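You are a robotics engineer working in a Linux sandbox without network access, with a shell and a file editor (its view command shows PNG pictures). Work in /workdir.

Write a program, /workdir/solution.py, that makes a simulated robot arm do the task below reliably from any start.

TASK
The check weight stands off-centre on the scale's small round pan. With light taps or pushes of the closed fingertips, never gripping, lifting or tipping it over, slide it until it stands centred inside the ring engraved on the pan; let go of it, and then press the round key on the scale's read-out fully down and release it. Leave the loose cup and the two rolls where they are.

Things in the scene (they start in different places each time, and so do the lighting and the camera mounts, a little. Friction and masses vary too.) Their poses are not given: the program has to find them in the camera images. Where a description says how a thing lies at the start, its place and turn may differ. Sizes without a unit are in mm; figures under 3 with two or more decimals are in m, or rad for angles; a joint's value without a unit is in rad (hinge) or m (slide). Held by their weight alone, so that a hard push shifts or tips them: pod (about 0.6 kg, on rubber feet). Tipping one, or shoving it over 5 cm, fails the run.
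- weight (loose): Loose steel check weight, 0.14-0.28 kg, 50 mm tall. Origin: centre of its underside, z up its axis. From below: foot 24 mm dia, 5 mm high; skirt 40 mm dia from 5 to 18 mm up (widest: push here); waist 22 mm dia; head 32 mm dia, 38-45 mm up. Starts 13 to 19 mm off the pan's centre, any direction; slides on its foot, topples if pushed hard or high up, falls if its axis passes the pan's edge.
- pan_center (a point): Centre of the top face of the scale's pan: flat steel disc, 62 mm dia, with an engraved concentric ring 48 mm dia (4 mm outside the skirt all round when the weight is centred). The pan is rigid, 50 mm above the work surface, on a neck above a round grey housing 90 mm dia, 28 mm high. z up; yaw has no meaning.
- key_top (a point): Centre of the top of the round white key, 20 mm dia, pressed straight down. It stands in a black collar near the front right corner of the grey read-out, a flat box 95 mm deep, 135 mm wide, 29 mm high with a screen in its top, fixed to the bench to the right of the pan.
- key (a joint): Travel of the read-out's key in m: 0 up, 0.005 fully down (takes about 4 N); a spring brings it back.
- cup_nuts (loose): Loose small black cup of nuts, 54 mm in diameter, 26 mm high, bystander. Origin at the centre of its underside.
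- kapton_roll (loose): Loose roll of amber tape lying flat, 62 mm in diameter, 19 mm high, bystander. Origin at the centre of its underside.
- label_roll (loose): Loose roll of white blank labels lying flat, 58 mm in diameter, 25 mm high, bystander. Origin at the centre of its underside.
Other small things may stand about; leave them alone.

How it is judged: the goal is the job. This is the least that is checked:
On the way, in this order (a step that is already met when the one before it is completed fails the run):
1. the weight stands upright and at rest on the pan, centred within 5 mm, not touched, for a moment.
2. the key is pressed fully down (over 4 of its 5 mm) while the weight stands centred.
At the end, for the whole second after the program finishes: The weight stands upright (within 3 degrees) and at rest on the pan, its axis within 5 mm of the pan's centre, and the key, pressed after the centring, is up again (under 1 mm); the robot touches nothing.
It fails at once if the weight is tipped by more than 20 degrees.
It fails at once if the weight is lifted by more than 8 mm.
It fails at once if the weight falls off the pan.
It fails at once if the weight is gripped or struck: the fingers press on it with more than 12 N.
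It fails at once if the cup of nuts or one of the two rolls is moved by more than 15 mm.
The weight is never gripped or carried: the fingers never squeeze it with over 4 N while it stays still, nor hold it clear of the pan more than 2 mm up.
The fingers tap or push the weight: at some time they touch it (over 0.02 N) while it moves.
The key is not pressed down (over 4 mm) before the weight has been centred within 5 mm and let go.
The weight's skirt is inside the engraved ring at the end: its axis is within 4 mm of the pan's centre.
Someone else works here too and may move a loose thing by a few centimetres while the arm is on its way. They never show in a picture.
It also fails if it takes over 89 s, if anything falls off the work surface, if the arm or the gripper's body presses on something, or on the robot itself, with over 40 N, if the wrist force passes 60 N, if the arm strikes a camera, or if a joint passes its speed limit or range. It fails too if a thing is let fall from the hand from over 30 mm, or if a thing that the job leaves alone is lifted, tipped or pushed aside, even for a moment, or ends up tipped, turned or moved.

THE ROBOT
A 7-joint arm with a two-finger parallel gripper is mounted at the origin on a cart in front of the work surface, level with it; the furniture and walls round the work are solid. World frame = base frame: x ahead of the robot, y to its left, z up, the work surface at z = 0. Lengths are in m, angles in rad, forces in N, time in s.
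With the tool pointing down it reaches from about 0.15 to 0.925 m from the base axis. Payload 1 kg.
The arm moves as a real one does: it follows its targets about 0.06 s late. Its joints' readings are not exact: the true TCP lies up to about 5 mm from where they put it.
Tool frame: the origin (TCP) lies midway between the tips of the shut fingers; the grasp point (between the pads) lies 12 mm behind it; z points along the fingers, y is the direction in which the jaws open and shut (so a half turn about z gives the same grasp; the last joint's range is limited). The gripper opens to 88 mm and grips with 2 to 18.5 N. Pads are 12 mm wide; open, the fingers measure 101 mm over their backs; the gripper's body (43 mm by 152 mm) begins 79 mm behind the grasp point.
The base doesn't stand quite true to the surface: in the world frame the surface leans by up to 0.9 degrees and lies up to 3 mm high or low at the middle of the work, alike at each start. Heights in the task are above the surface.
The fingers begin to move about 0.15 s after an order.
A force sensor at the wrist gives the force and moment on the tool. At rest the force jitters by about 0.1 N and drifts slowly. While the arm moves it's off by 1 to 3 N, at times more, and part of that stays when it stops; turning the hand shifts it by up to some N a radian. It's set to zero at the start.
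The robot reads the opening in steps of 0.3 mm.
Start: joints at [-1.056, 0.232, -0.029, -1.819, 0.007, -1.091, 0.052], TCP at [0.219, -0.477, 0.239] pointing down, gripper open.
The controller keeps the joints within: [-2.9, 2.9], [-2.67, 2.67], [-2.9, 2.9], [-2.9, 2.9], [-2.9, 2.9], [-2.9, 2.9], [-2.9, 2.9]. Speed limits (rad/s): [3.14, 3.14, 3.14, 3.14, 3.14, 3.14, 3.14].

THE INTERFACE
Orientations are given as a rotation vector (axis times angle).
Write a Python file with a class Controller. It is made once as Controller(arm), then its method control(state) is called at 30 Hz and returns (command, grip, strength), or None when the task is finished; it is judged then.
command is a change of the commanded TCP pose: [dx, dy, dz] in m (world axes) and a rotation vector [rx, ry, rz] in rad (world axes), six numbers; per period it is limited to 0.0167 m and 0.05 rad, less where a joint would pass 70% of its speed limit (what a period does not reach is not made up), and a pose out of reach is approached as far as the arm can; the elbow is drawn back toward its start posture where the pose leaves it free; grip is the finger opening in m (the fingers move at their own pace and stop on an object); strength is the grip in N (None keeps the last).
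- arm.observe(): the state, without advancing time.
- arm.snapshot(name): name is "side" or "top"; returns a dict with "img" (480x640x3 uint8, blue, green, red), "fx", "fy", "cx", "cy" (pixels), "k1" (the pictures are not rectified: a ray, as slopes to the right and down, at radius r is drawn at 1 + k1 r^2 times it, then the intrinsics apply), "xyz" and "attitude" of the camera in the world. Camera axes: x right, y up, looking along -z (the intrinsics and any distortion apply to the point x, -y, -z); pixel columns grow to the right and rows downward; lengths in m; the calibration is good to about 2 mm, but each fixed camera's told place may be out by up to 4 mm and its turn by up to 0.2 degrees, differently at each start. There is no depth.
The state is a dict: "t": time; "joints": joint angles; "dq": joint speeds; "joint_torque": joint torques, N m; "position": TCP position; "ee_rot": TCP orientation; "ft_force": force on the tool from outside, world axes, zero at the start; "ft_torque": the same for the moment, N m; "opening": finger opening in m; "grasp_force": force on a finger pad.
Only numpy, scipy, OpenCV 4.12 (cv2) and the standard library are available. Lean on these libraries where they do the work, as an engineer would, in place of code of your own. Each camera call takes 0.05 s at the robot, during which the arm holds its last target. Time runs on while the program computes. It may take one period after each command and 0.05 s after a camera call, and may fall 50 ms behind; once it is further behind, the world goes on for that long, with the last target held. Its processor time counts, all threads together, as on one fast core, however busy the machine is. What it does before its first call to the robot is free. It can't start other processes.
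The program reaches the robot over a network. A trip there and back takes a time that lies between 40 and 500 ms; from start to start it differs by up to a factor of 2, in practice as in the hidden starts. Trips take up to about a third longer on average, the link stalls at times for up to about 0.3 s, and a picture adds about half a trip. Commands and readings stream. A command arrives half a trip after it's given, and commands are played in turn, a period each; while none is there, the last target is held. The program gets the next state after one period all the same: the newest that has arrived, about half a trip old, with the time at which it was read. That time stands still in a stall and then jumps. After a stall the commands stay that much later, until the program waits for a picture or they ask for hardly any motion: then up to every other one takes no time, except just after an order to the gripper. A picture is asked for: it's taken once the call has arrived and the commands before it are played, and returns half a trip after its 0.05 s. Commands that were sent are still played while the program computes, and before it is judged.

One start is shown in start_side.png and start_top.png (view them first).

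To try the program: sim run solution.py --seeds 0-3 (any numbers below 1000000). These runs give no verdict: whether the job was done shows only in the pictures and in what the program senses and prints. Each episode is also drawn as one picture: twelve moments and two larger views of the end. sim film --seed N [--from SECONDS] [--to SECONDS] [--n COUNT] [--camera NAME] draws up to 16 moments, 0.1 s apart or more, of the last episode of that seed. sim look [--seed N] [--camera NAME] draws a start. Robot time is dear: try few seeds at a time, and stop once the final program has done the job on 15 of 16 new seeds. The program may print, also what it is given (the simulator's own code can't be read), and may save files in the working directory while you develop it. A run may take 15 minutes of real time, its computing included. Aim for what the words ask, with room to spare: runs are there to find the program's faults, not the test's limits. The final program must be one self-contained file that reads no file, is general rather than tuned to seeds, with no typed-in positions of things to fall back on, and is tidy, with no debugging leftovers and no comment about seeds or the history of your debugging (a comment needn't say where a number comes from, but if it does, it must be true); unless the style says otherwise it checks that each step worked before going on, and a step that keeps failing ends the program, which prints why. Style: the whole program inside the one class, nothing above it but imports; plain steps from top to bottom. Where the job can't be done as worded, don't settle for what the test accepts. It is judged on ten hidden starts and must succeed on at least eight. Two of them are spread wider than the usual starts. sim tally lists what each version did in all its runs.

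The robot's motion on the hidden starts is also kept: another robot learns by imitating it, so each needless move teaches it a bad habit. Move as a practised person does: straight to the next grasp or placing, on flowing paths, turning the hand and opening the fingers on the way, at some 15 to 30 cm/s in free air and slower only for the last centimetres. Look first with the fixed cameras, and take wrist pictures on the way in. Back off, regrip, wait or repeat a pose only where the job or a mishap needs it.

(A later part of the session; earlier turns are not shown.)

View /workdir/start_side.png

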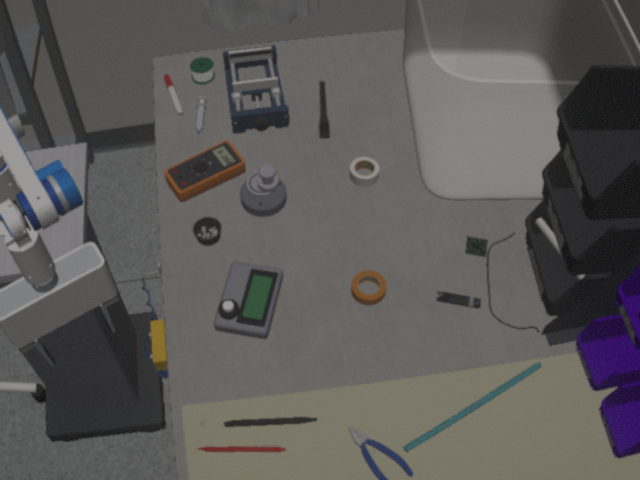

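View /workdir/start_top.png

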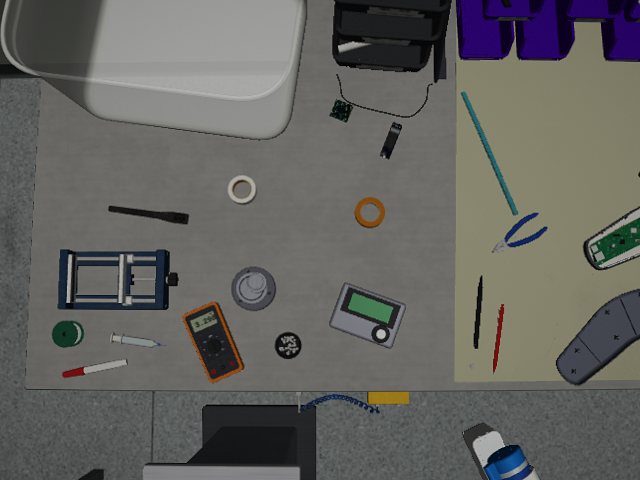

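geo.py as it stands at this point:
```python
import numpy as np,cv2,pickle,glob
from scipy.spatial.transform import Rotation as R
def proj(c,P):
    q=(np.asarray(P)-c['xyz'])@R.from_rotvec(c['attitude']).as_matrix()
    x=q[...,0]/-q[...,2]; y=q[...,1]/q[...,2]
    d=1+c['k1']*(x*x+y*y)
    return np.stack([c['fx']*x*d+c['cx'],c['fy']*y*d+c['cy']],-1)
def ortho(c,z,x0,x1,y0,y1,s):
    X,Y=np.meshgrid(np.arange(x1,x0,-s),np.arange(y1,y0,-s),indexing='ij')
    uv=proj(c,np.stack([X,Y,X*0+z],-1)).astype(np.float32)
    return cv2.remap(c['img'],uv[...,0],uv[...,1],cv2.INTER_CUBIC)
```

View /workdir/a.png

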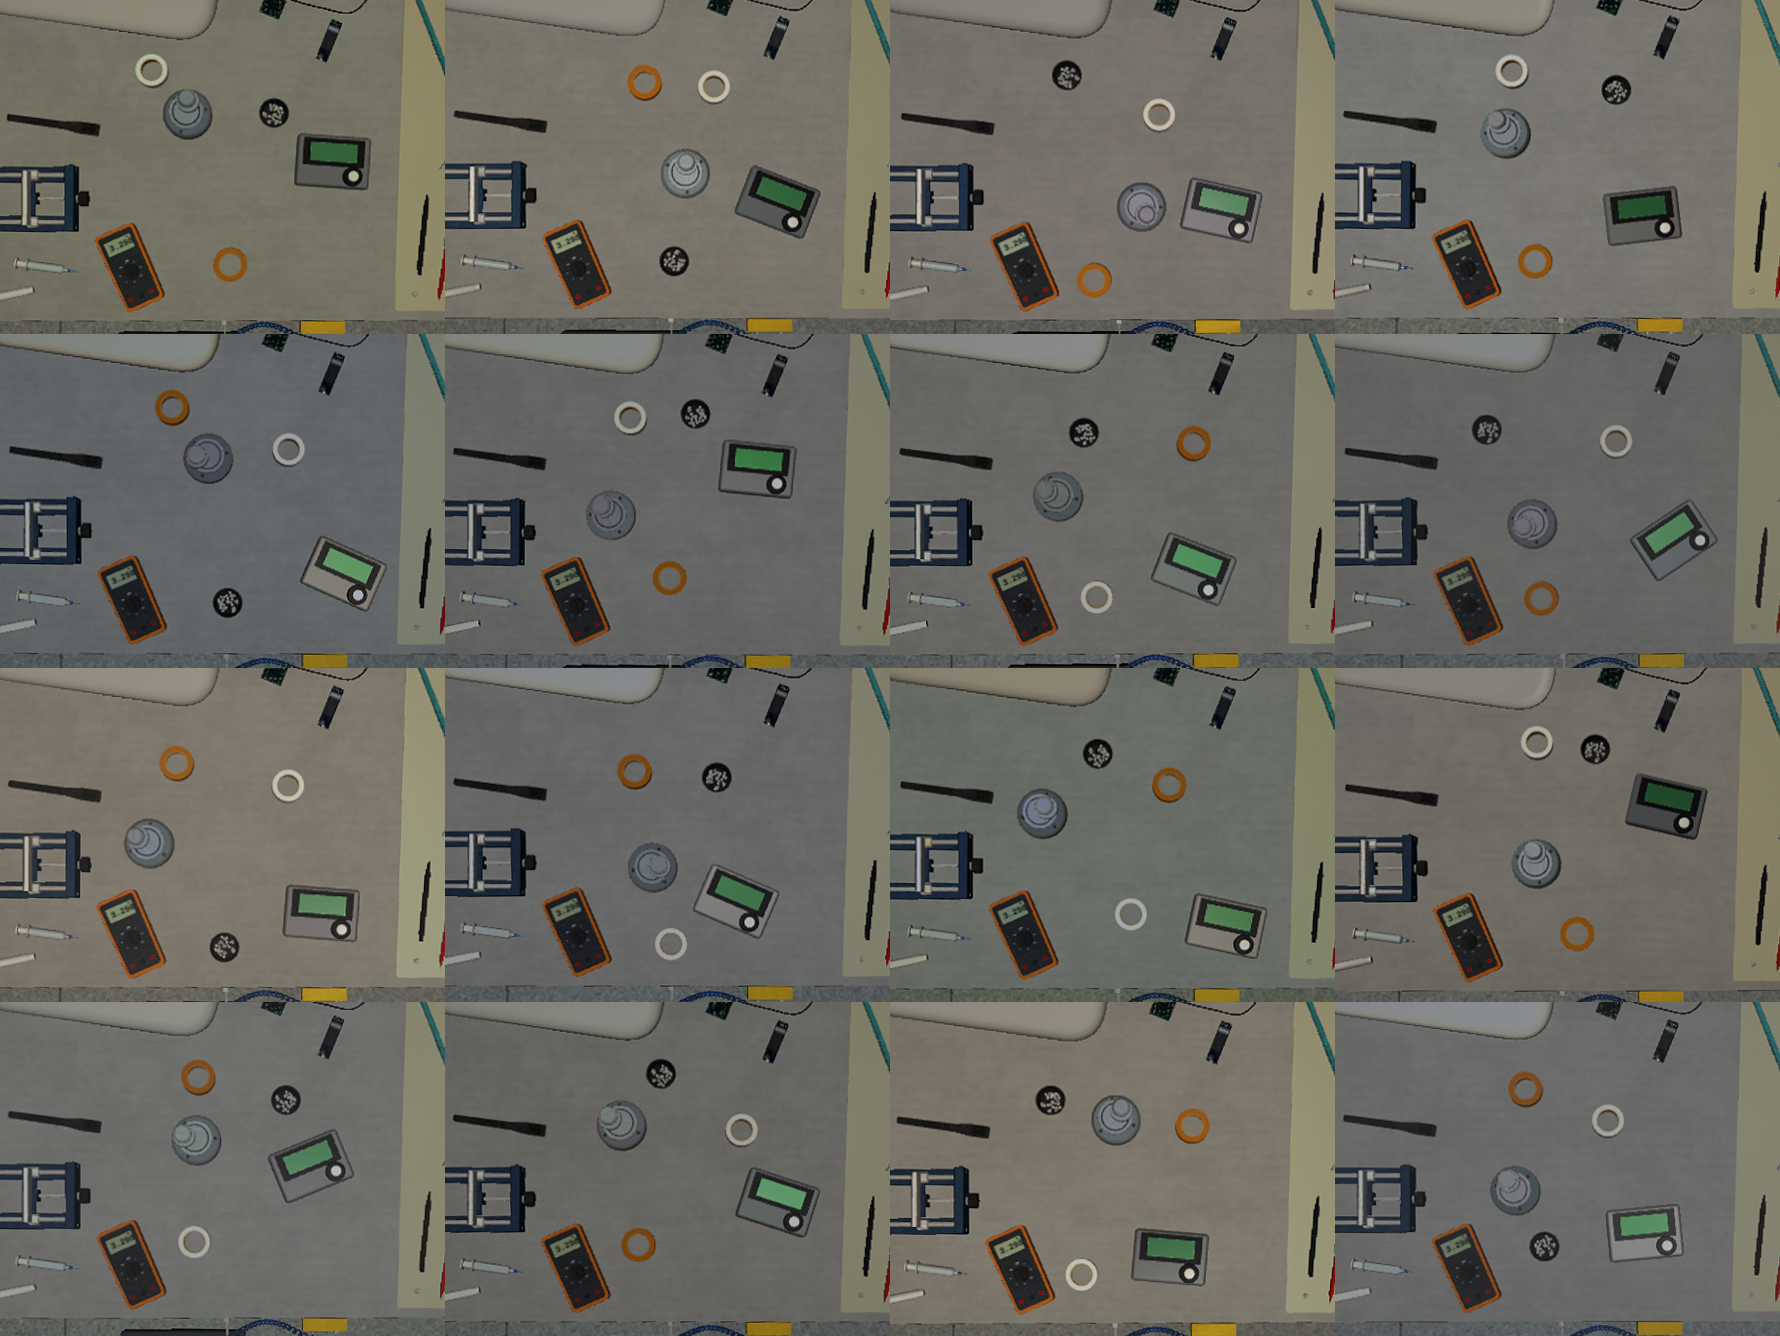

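```bash
cd /workdir; cat >> geo.py <<'E'
def load():
    return [pickle.load(open(f,'rb')) for f in sorted(glob.glob('d/p*'),key=lambda f:int(f[3:].split('_')[0]))]
px=[(187,114),(685,173),(1141,207),(1505,133),(208,458),(611,515),(1058,496),(1532,523),(149,843),(653,867),(1042,813),(1536,863),(196,1140),(621,1125),(1116,1120),(1515,1190)]
POD=[np.array([.88-.0018*(v%334),.25-.0018*(u%445),.04]) for u,v in px]
def crop(c,P,h=30,k=6):
    u,v=np.round(proj(c,P)).astype(int)
    a=c['img'][v-h:v+h,u-h:u+h].astype(float)
    a=np.clip((a-a.min())/(a.max()-a.min())*255,0,255).astype(np.uint8)
    return cv2.resize(a,None,fx=k,fy=k,interpolation=cv2.INTER_CUBIC)
E
python3 -c "
from geo import *
D=load()
r=[np.hstack([crop(d['top0'],p,28,7),crop(d['side0'],p+[0,0,.01],28*1,7)]) for d,p in zip(D,POD)]
cv2.imwrite('a.png',np.vstack([np.hstack(r[i:i+2]) for i in range(0,8,2)]))
cv2.imwrite('b.png',np.vstack([np.hstack(r[i:i+2]) for i in range(8,16,2)]))
"
```

View /workdir/a.png

View /workdir/b.png

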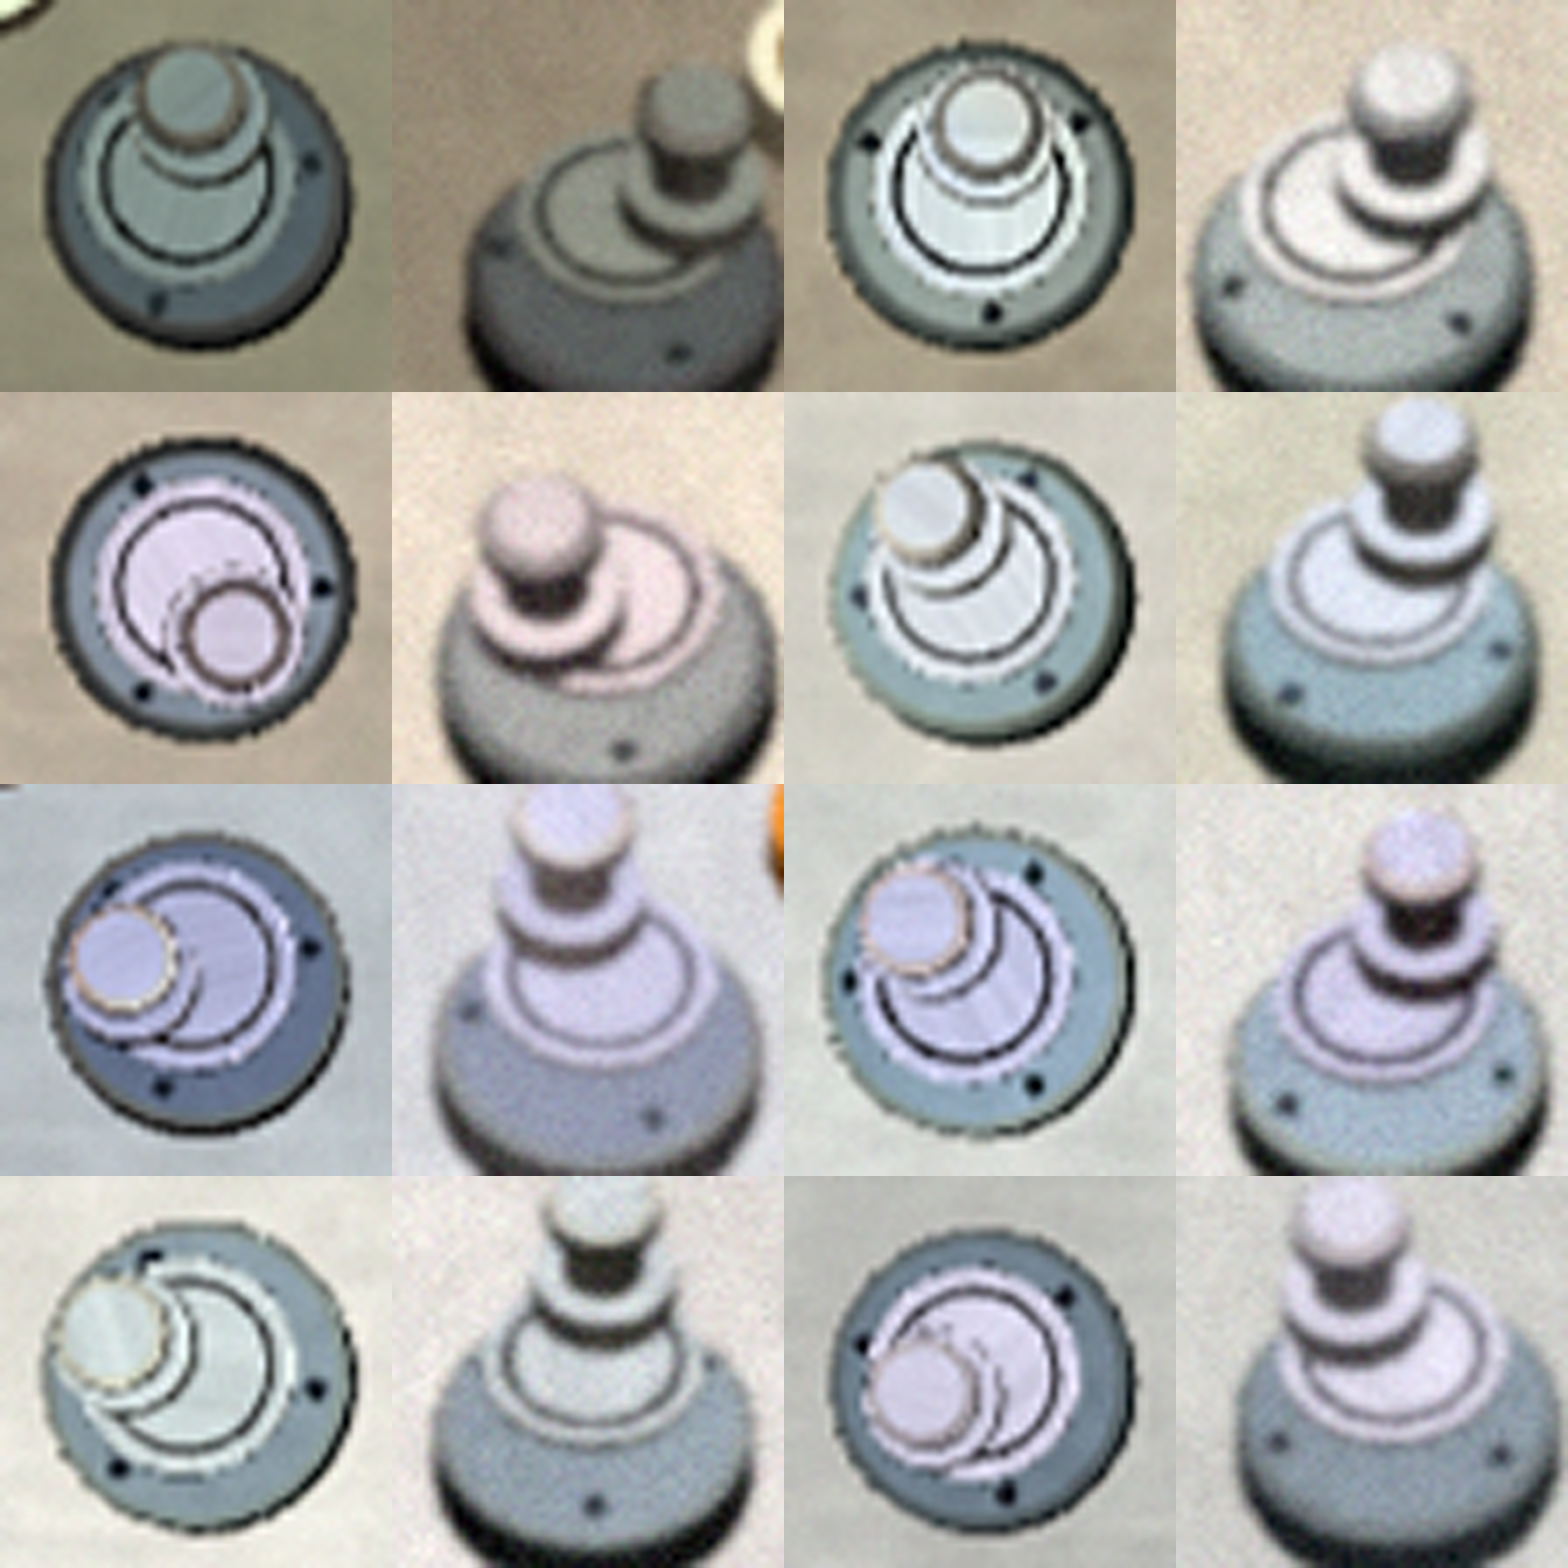

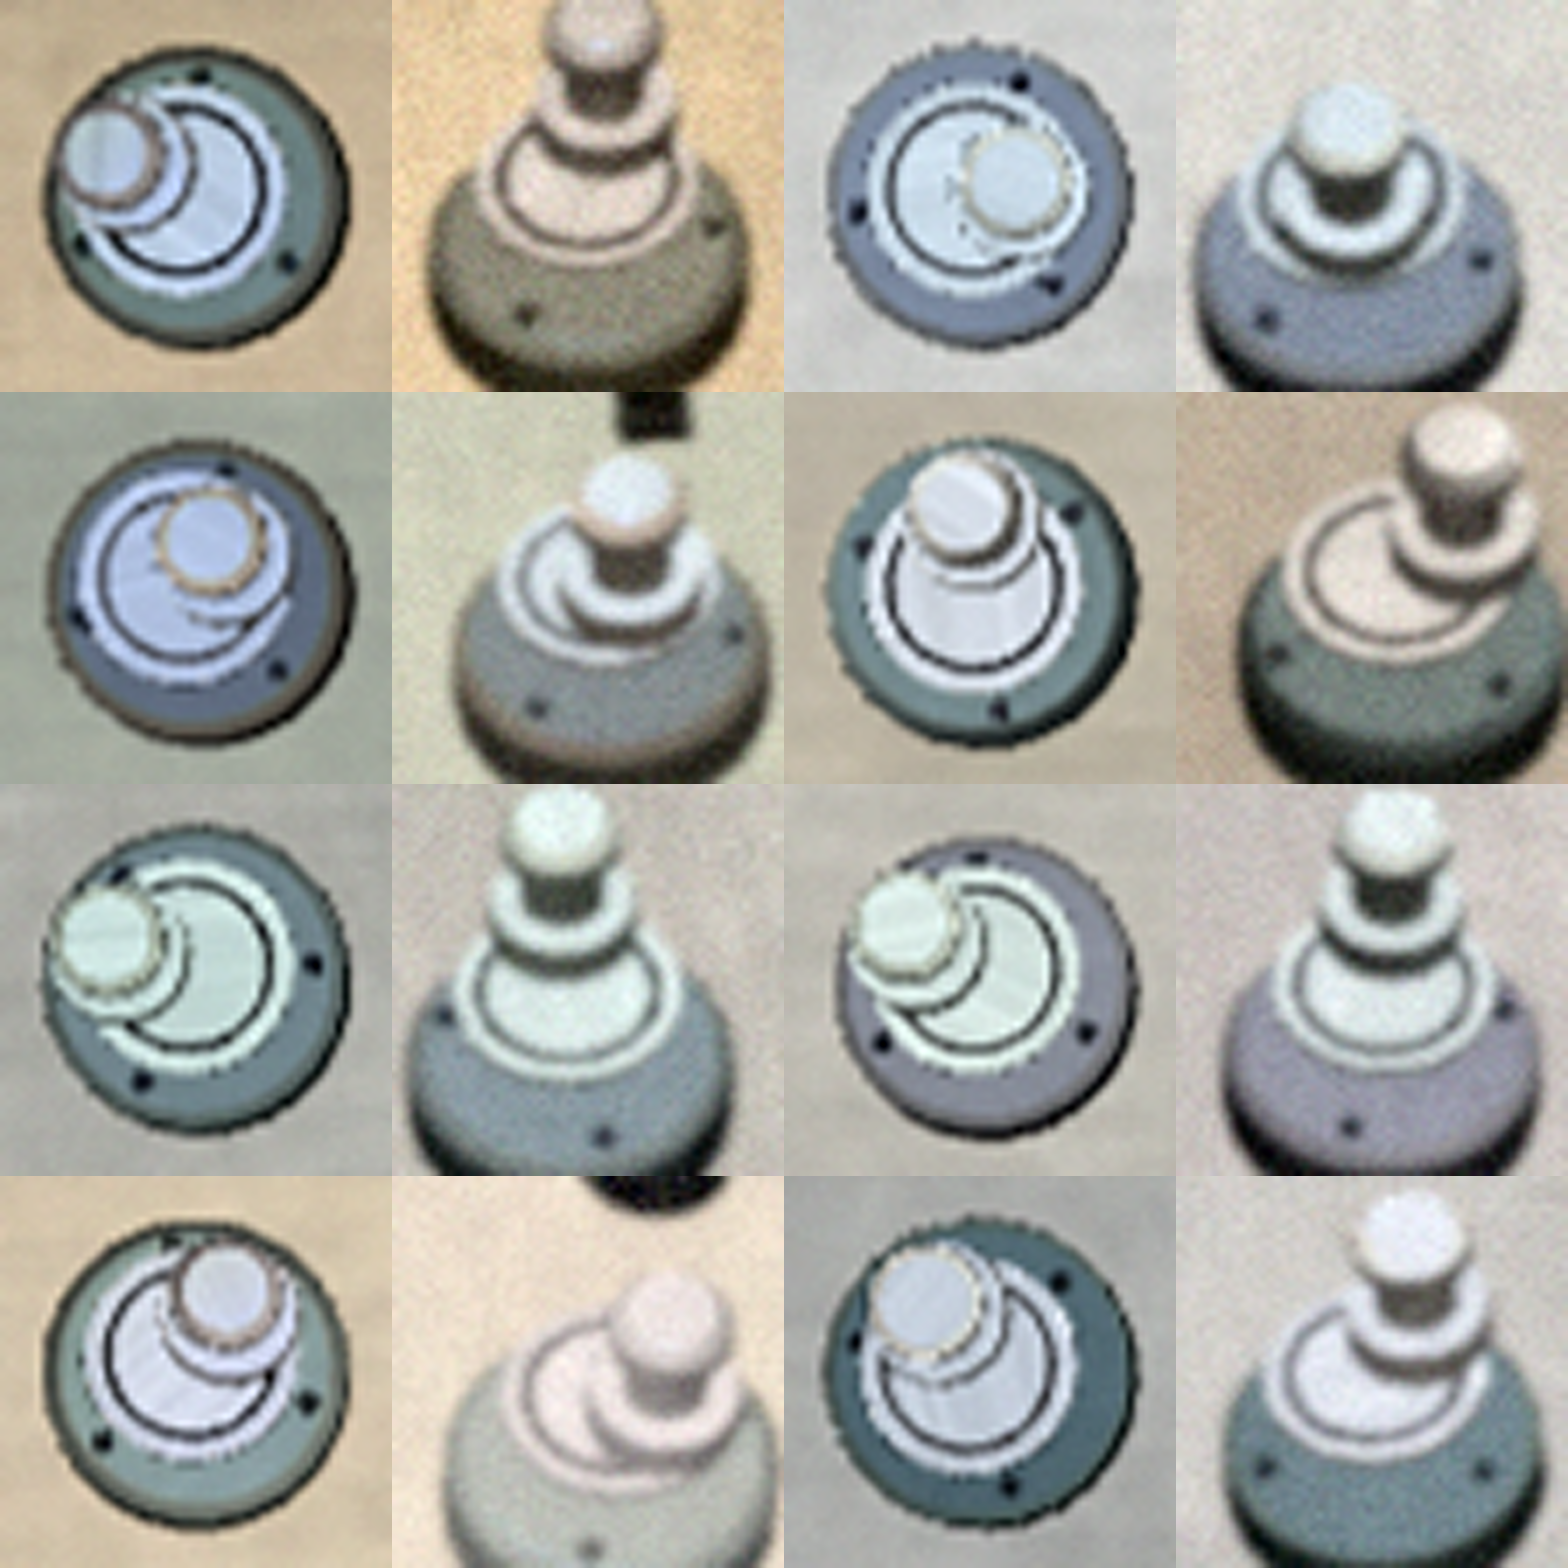

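```bash
cd /workdir; mkdir -p g; cat > probe2.py <<'E'
import numpy as np, pickle, time, os
from scipy.spatial.transform import Rotation as R
class Controller:
    def __init__(s, arm):
        s.arm=arm; s.g=None; s.log=[]; s.shots=[]
    def control(s, st):
        s.st=st
        if s.g is None:
            s.p=st['position'].copy(); s.r=R.from_rotvec(st['ee_rot']); s.g=s.run()
        s.log.append(dict(st,cmd=s.p.copy()))
        return next(s.g,None)
    def go(s,p,r,v=.2):
        p0,r0=s.p.copy(),s.r; w=(r*r0.inv()).as_rotvec(); p=np.array(p)
        n=int(30*max(1.5*np.linalg.norm(p-p0)/v,1.5*np.linalg.norm(w)/1.0,.3))
        for i in range(1,n+1):
            a=i/n; a=a*a*(3-2*a)
            q=p0+a*(p-p0); rr=R.from_rotvec(a*w)*r0
            c=np.r_[q-s.p,(rr*s.r.inv()).as_rotvec()]; s.p,s.r=q,rr
            yield c,0.,None
    def hold(s,n):
        for i in range(n): yield np.zeros(6),0.,None
    def shot(s):
        d={c:s.arm.snapshot(c) for c in('side','top')}; d['st']=s.arm.observe(); d['cmd']=s.p.copy(); s.shots.append(d)
        print(np.round(s.p,4),np.round(d['st']['position']-s.p,4),np.round((R.from_rotvec(d['st']['ee_rot'])*s.r.inv()).as_rotvec(),4),d['st']['ft_force'].round(2),d['st']['opening'],d['st']['joints'].round(2))
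    def ori(s,yaw,tilt=0):
        return R.from_euler('z',yaw,degrees=True)*R.from_euler('y',-tilt,degrees=True)*R.from_euler('x',np.pi)
    def run(s):
        s.shot()
        c=np.array([.568,-.182,0])
        for p,yaw,tilt in [((-.06,0,.13),0,0),((-.06,0,.07),0,0),((-.06,0,.07),0,25),((-.06,0,.07),0,45),((-.06,0,.07),-90,0),((-.06,0,.07),-45,0),((-.06,0,.13),-45,0),((0,.06,.13),-90,0),((0,.06,.07),-90,0),((0,.06,.07),-90,25),((0,.06,.14),0,0),((0,-.06,.14),90,0),((0,-.06,.07),90,0),((0,-.06,.07),90,25)]:
            yield from s.go(c+p,s.ori(yaw,tilt)); yield from s.hold(8); s.shot()
        pickle.dump((s.shots,s.log),open('/workdir/g/a.pkl','wb'))
E
sim run probe2.py --seeds 1; python3 -c "
from geo import *
S,L=pickle.load(open('g/a.pkl','rb'))
def cr(c,P,h=60,k=3):
    u,v=np.round(proj(c,P)).astype(int)
    a=cv2.getRectSubPix(c['img'],(2*h,2*h),(float(u),float(v)))
    return cv2.resize(cv2.convertScaleAbs(a,alpha=1.5),None,fx=k,fy=k,interpolation=cv2.INTER_CUBIC)
r=[np.hstack([cr(d['side'],d['st']['position']+[0,0,.03]),cr(d['top'],d['st']['position'])]) for d in S[1:]]
cv2.imwrite('a.png',np.vstack([np.hstack(r[i:i+2]) for i in range(0,8,2)]))
cv2.imwrite('b.png',np.vstack([np.hstack(r[i:i+2]) for i in range(8,14,2)]))
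"; ls pics
```

View /workdir/a.png

View /workdir/b.png

```text
seed 1: ran (38.58 s)
  peaks (forces smoothed over 0.04 s; joint_speed as a share of its limit): {'wrist_N': 1.41, 'joint_speed': 0.72}
  printed:
    [ 0.2191 -0.4765  0.2381] [-0.  0.  0.] [ 0.     -0.     -0.0001] [-0.1   0.22  0.02] 0.08801300000000001 [-1.06  0.23 -0.03 -1.82  0.01 -1.09  0.05]
    [ 0.508 -0.182  0.13 ] [ 0.0001 -0.0007  0.0004] [-0.0003 -0.0012 -0.0003] [ 1.22  3.22 -0.05] 0.000622 [-0.43  0.35  0.17 -1.93 -0.08 -0.86 -0.21]
    [ 0.508 -0.182  0.07 ] [ 0.0001 -0.0004  0.0002] [-0.0001 -0.0008  0.0001] [1.02 3.37 0.18] 0.000622 [-0.38  0.44  0.12 -1.97 -0.08 -0.73 -0.22]
    [ 0.508 -0.182  0.07 ] [ 0.0004 -0.0004  0.0005] [-0.0003 -0.0015  0.0002] [0.05 3.46 1.15] 0.000622 [-0.65  0.32  0.33 -2.24  0.25 -0.18 -0.6 ]
    [ 0.508 -0.182  0.07 ] [ 0.0003 -0.0001 -0.0005] [0.0006 0.0406 0.0007] [-1.15  3.39  1.74] 0.000622 [-1.26  0.41  1.   -2.49  0.19  0.28 -0.63]
    [ 0.508 -0.182  0.07 ] [ 0.0004  0.     -0.0004] [ 0.0386 -0.0037  0.0056] [-1.15 -0.55 -0.  ] 0.000622 [ 0.03  0.57 -0.45 -1.86  0.38 -0.8   0.94]
    [ 0.508 -0.182  0.07 ] [ 0.0002 -0.0001 -0.0006] [0.0293 0.0249 0.0056] [ 0.61  0.69 -0.05] 0.000622 [-0.19  0.5  -0.13 -1.9   0.12 -0.79  0.38]
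    [ 0.508 -0.182  0.13 ] [ 0.0004 -0.     -0.0004] [0.0294 0.0246 0.0056] [ 0.99  0.44 -0.23] 0.000622 [-0.21  0.41 -0.11 -1.86  0.08 -0.91  0.41]
    [ 0.568 -0.122  0.13 ] [ 0.0004 -0.     -0.0005] [ 0.0382 -0.0032  0.0057] [-1.05 -0.76 -0.06] 0.000622 [-0.05  0.47 -0.16 -1.77  0.14 -0.92  1.28]
    [ 0.568 -0.122  0.07 ] [ 0.0004 -0.0001 -0.0006] [ 0.0383 -0.0033  0.0055] [-1.13 -0.48 -0.05] 0.000622 [-0.09  0.54 -0.11 -1.82  0.13 -0.8   1.28]
    [ 0.568 -0.122  0.07 ] [ 0.0002 -0.0008 -0.0005] [ 0.0381 -0.0007  0.0051] [-1.13  0.87  1.19] 0.000622 [ 0.32  0.62 -0.38 -1.87 -0.28 -0.71  1.78]
    [ 0.568 -0.122  0.14 ] [ 0.0003 -0.0001 -0.0005] [0.0033 0.0382 0.0055] [1.46 3.37 0.1 ] 0.000622 [-0.28  0.42  0.16 -1.79 -0.08 -0.97 -0.09]
    [ 0.568 -0.242  0.14 ] [ 0.0003 -0.0003 -0.0006] [-0.0384  0.0032  0.0053] [-2.75  5.88  0.28] 0.000622 [-0.51  0.45  0.23 -1.75 -0.17 -0.94 -1.78]
    [ 0.568 -0.242  0.07 ] [ 0.0004 -0.0001 -0.0005] [-0.0383  0.0031  0.0056] [-2.69  5.72  0.18] 0.000622 [-0.45  0.55  0.16 -1.79 -0.16 -0.81 -1.78]
    [ 0.568 -0.242  0.07 ] [ 0.0005  0.0001 -0.0002] [-0.0386  0.0002  0.007 ] [-2.49  4.39  1.42] 0.000622 [-0.73  0.65  0.31 -1.64  0.19 -1.07 -2.14]
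seed 1 drawn, picture: /workdir/pics/film_17_1.png
1 run
film_17_1.png
```

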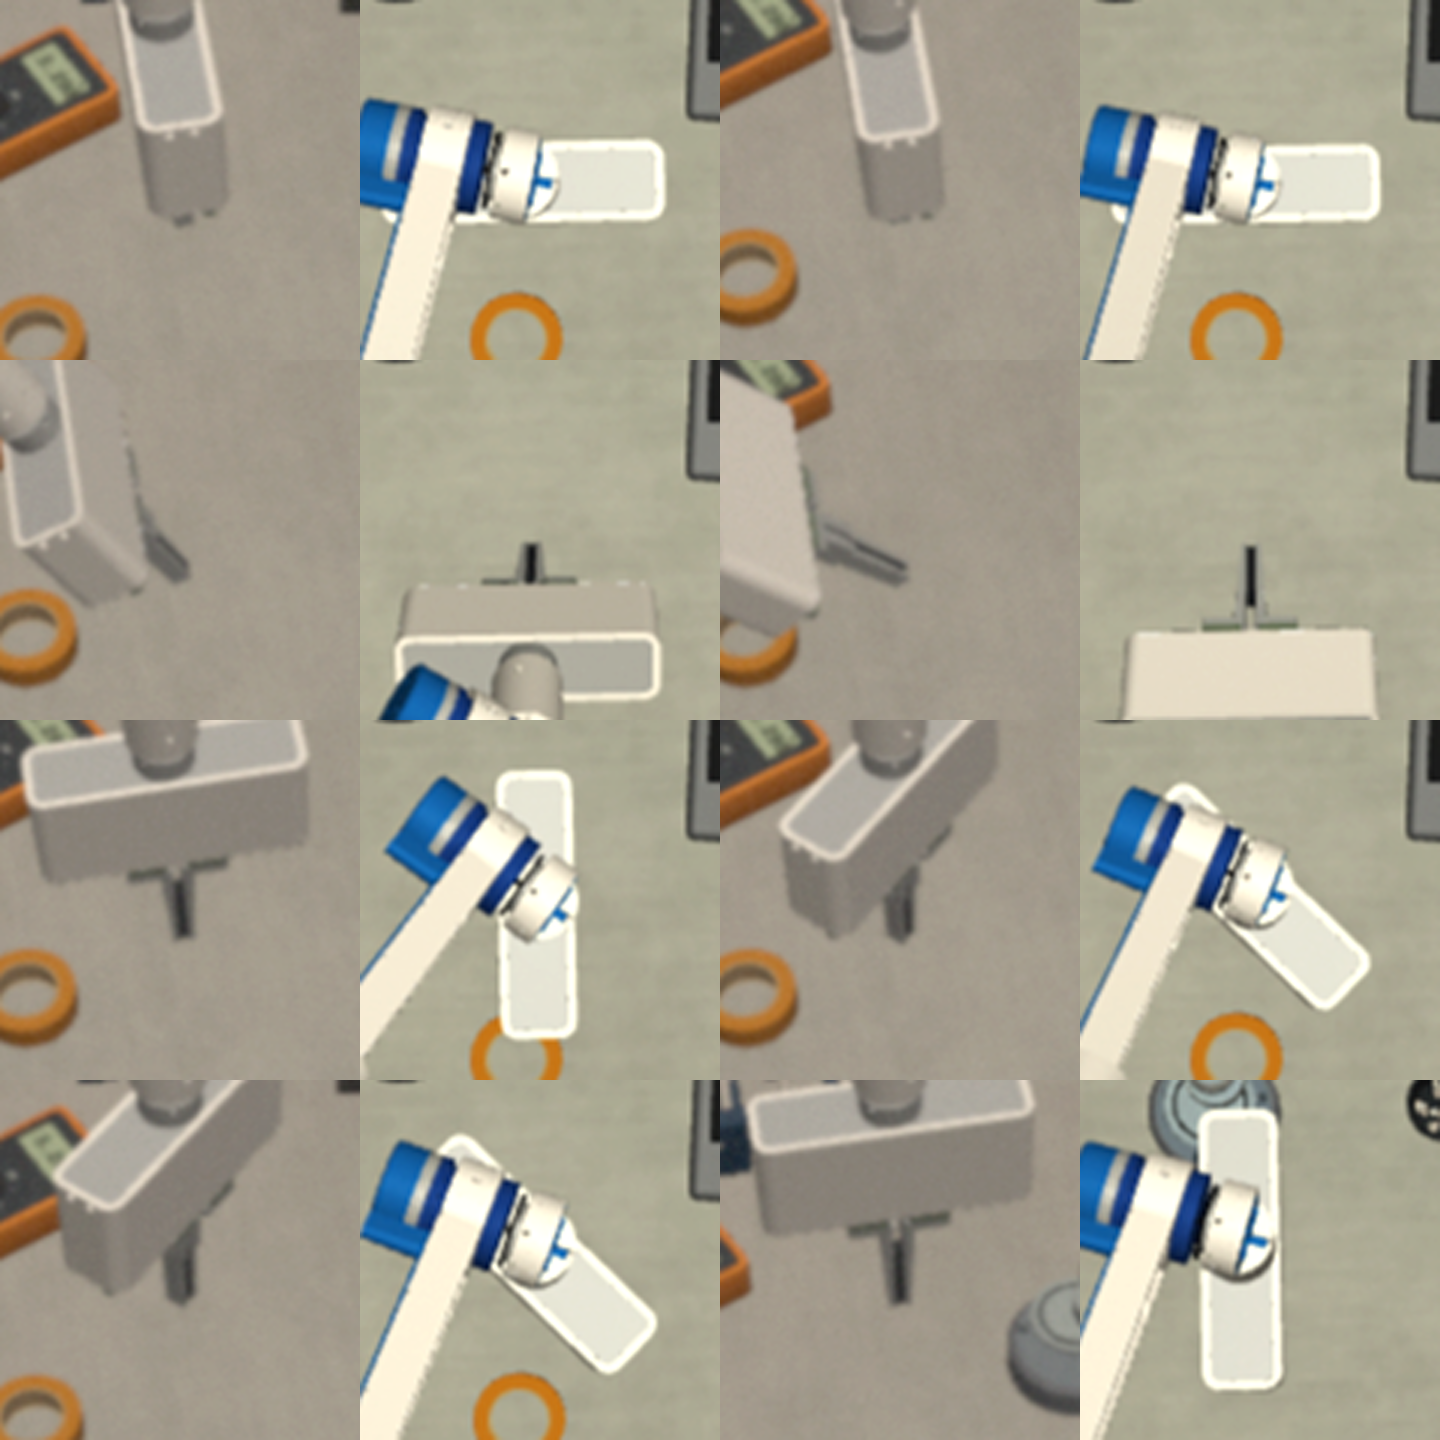

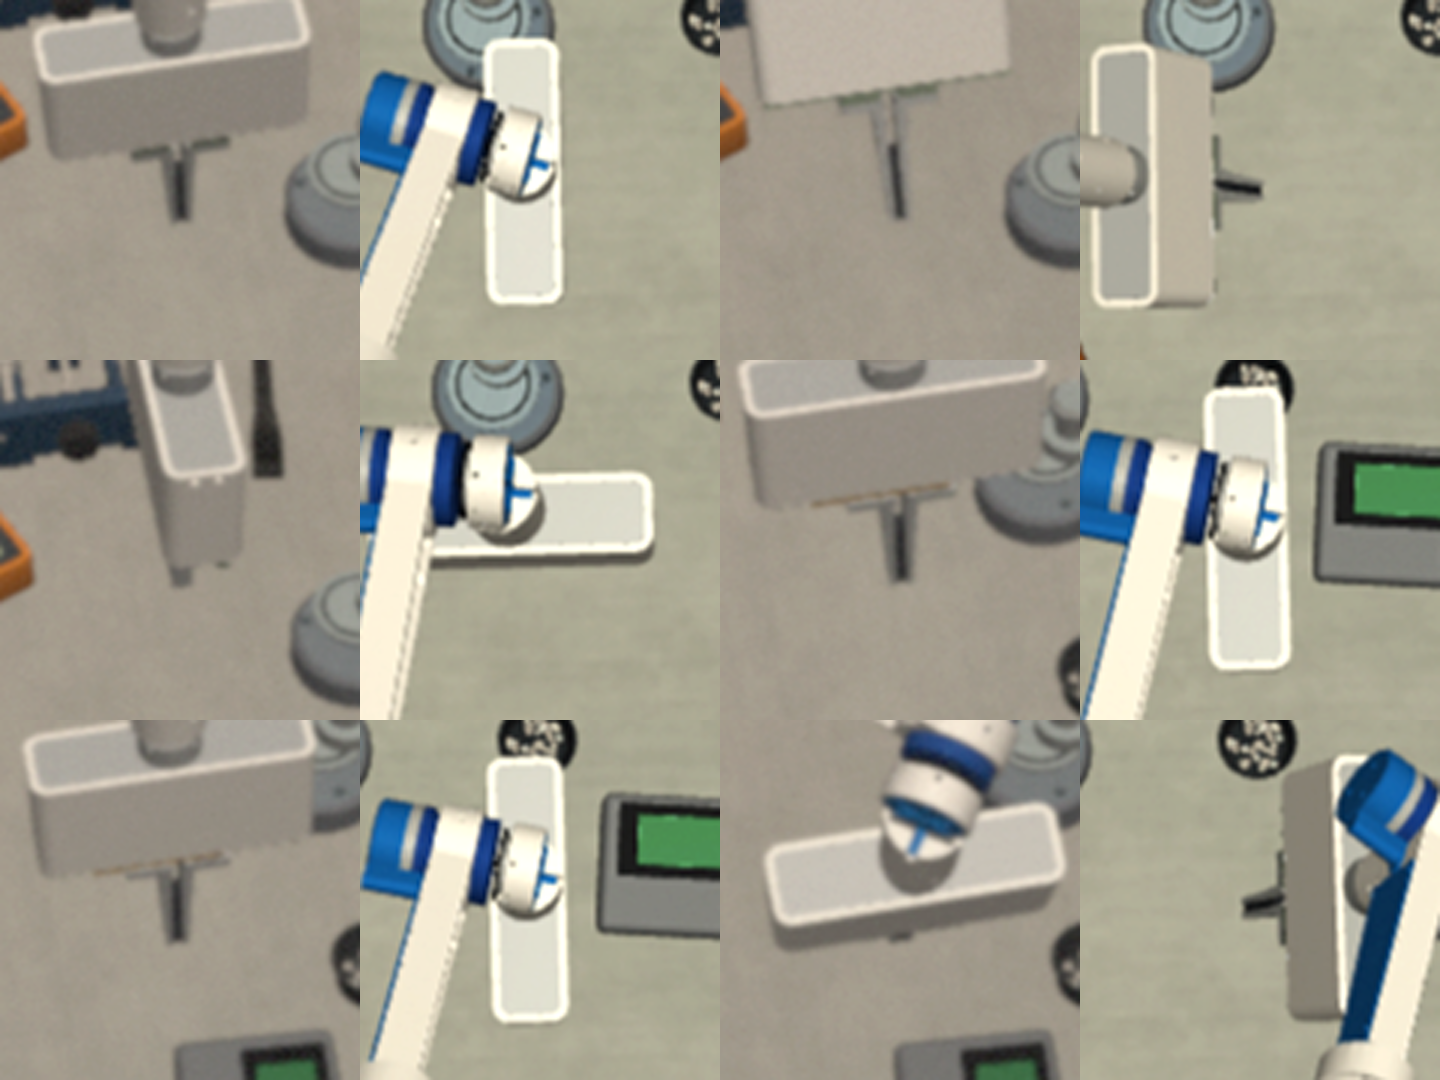

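```bash
cd /workdir; python3 -c "
from geo import *
S,L=pickle.load(open('g/a.pkl','rb'))
def face(c,st,ax):
    M=R.from_rotvec(st['ee_rot']).as_matrix()
    Z,Y=np.meshgrid(np.arange(-.1,.02,.00025),np.arange(-.03,.03,.00025),indexing='ij')
    P=np.stack([Z*0+ax,Y,Z],-1)@M.T+st['position']
    uv=proj(c,P).astype(np.float32)
    a=cv2.convertScaleAbs(cv2.remap(c['img'],uv[...,0],uv[...,1],cv2.INTER_CUBIC),alpha=1.7)
    a[::40,::4]=(0,0,255);a[::4,::40]=(0,0,255)
    return a
r=[face(S[i][c],S[i]['st'],.006) for i,c in[(4,'top'),(3,'top'),(10,'top'),(10,'side'),(9,'side'),(4,'side')]]
D=load()
kp=[(353,176),(793,223),(1239,228),(1664,228),(358,595),(777,483)]
K=[np.array([.88-.0018*(v%334),.25-.0018*(u%445),.04]) for u,v in kp]
cv2.imwrite('a.png',np.vstack([np.hstack(r)]+[np.hstack([crop(d[c],k,20,6) for d,k in zip(D,K)]) for c in('top0','side0')]))
"
```

View /workdir/a.png

View /workdir/pics/film_17_1.png

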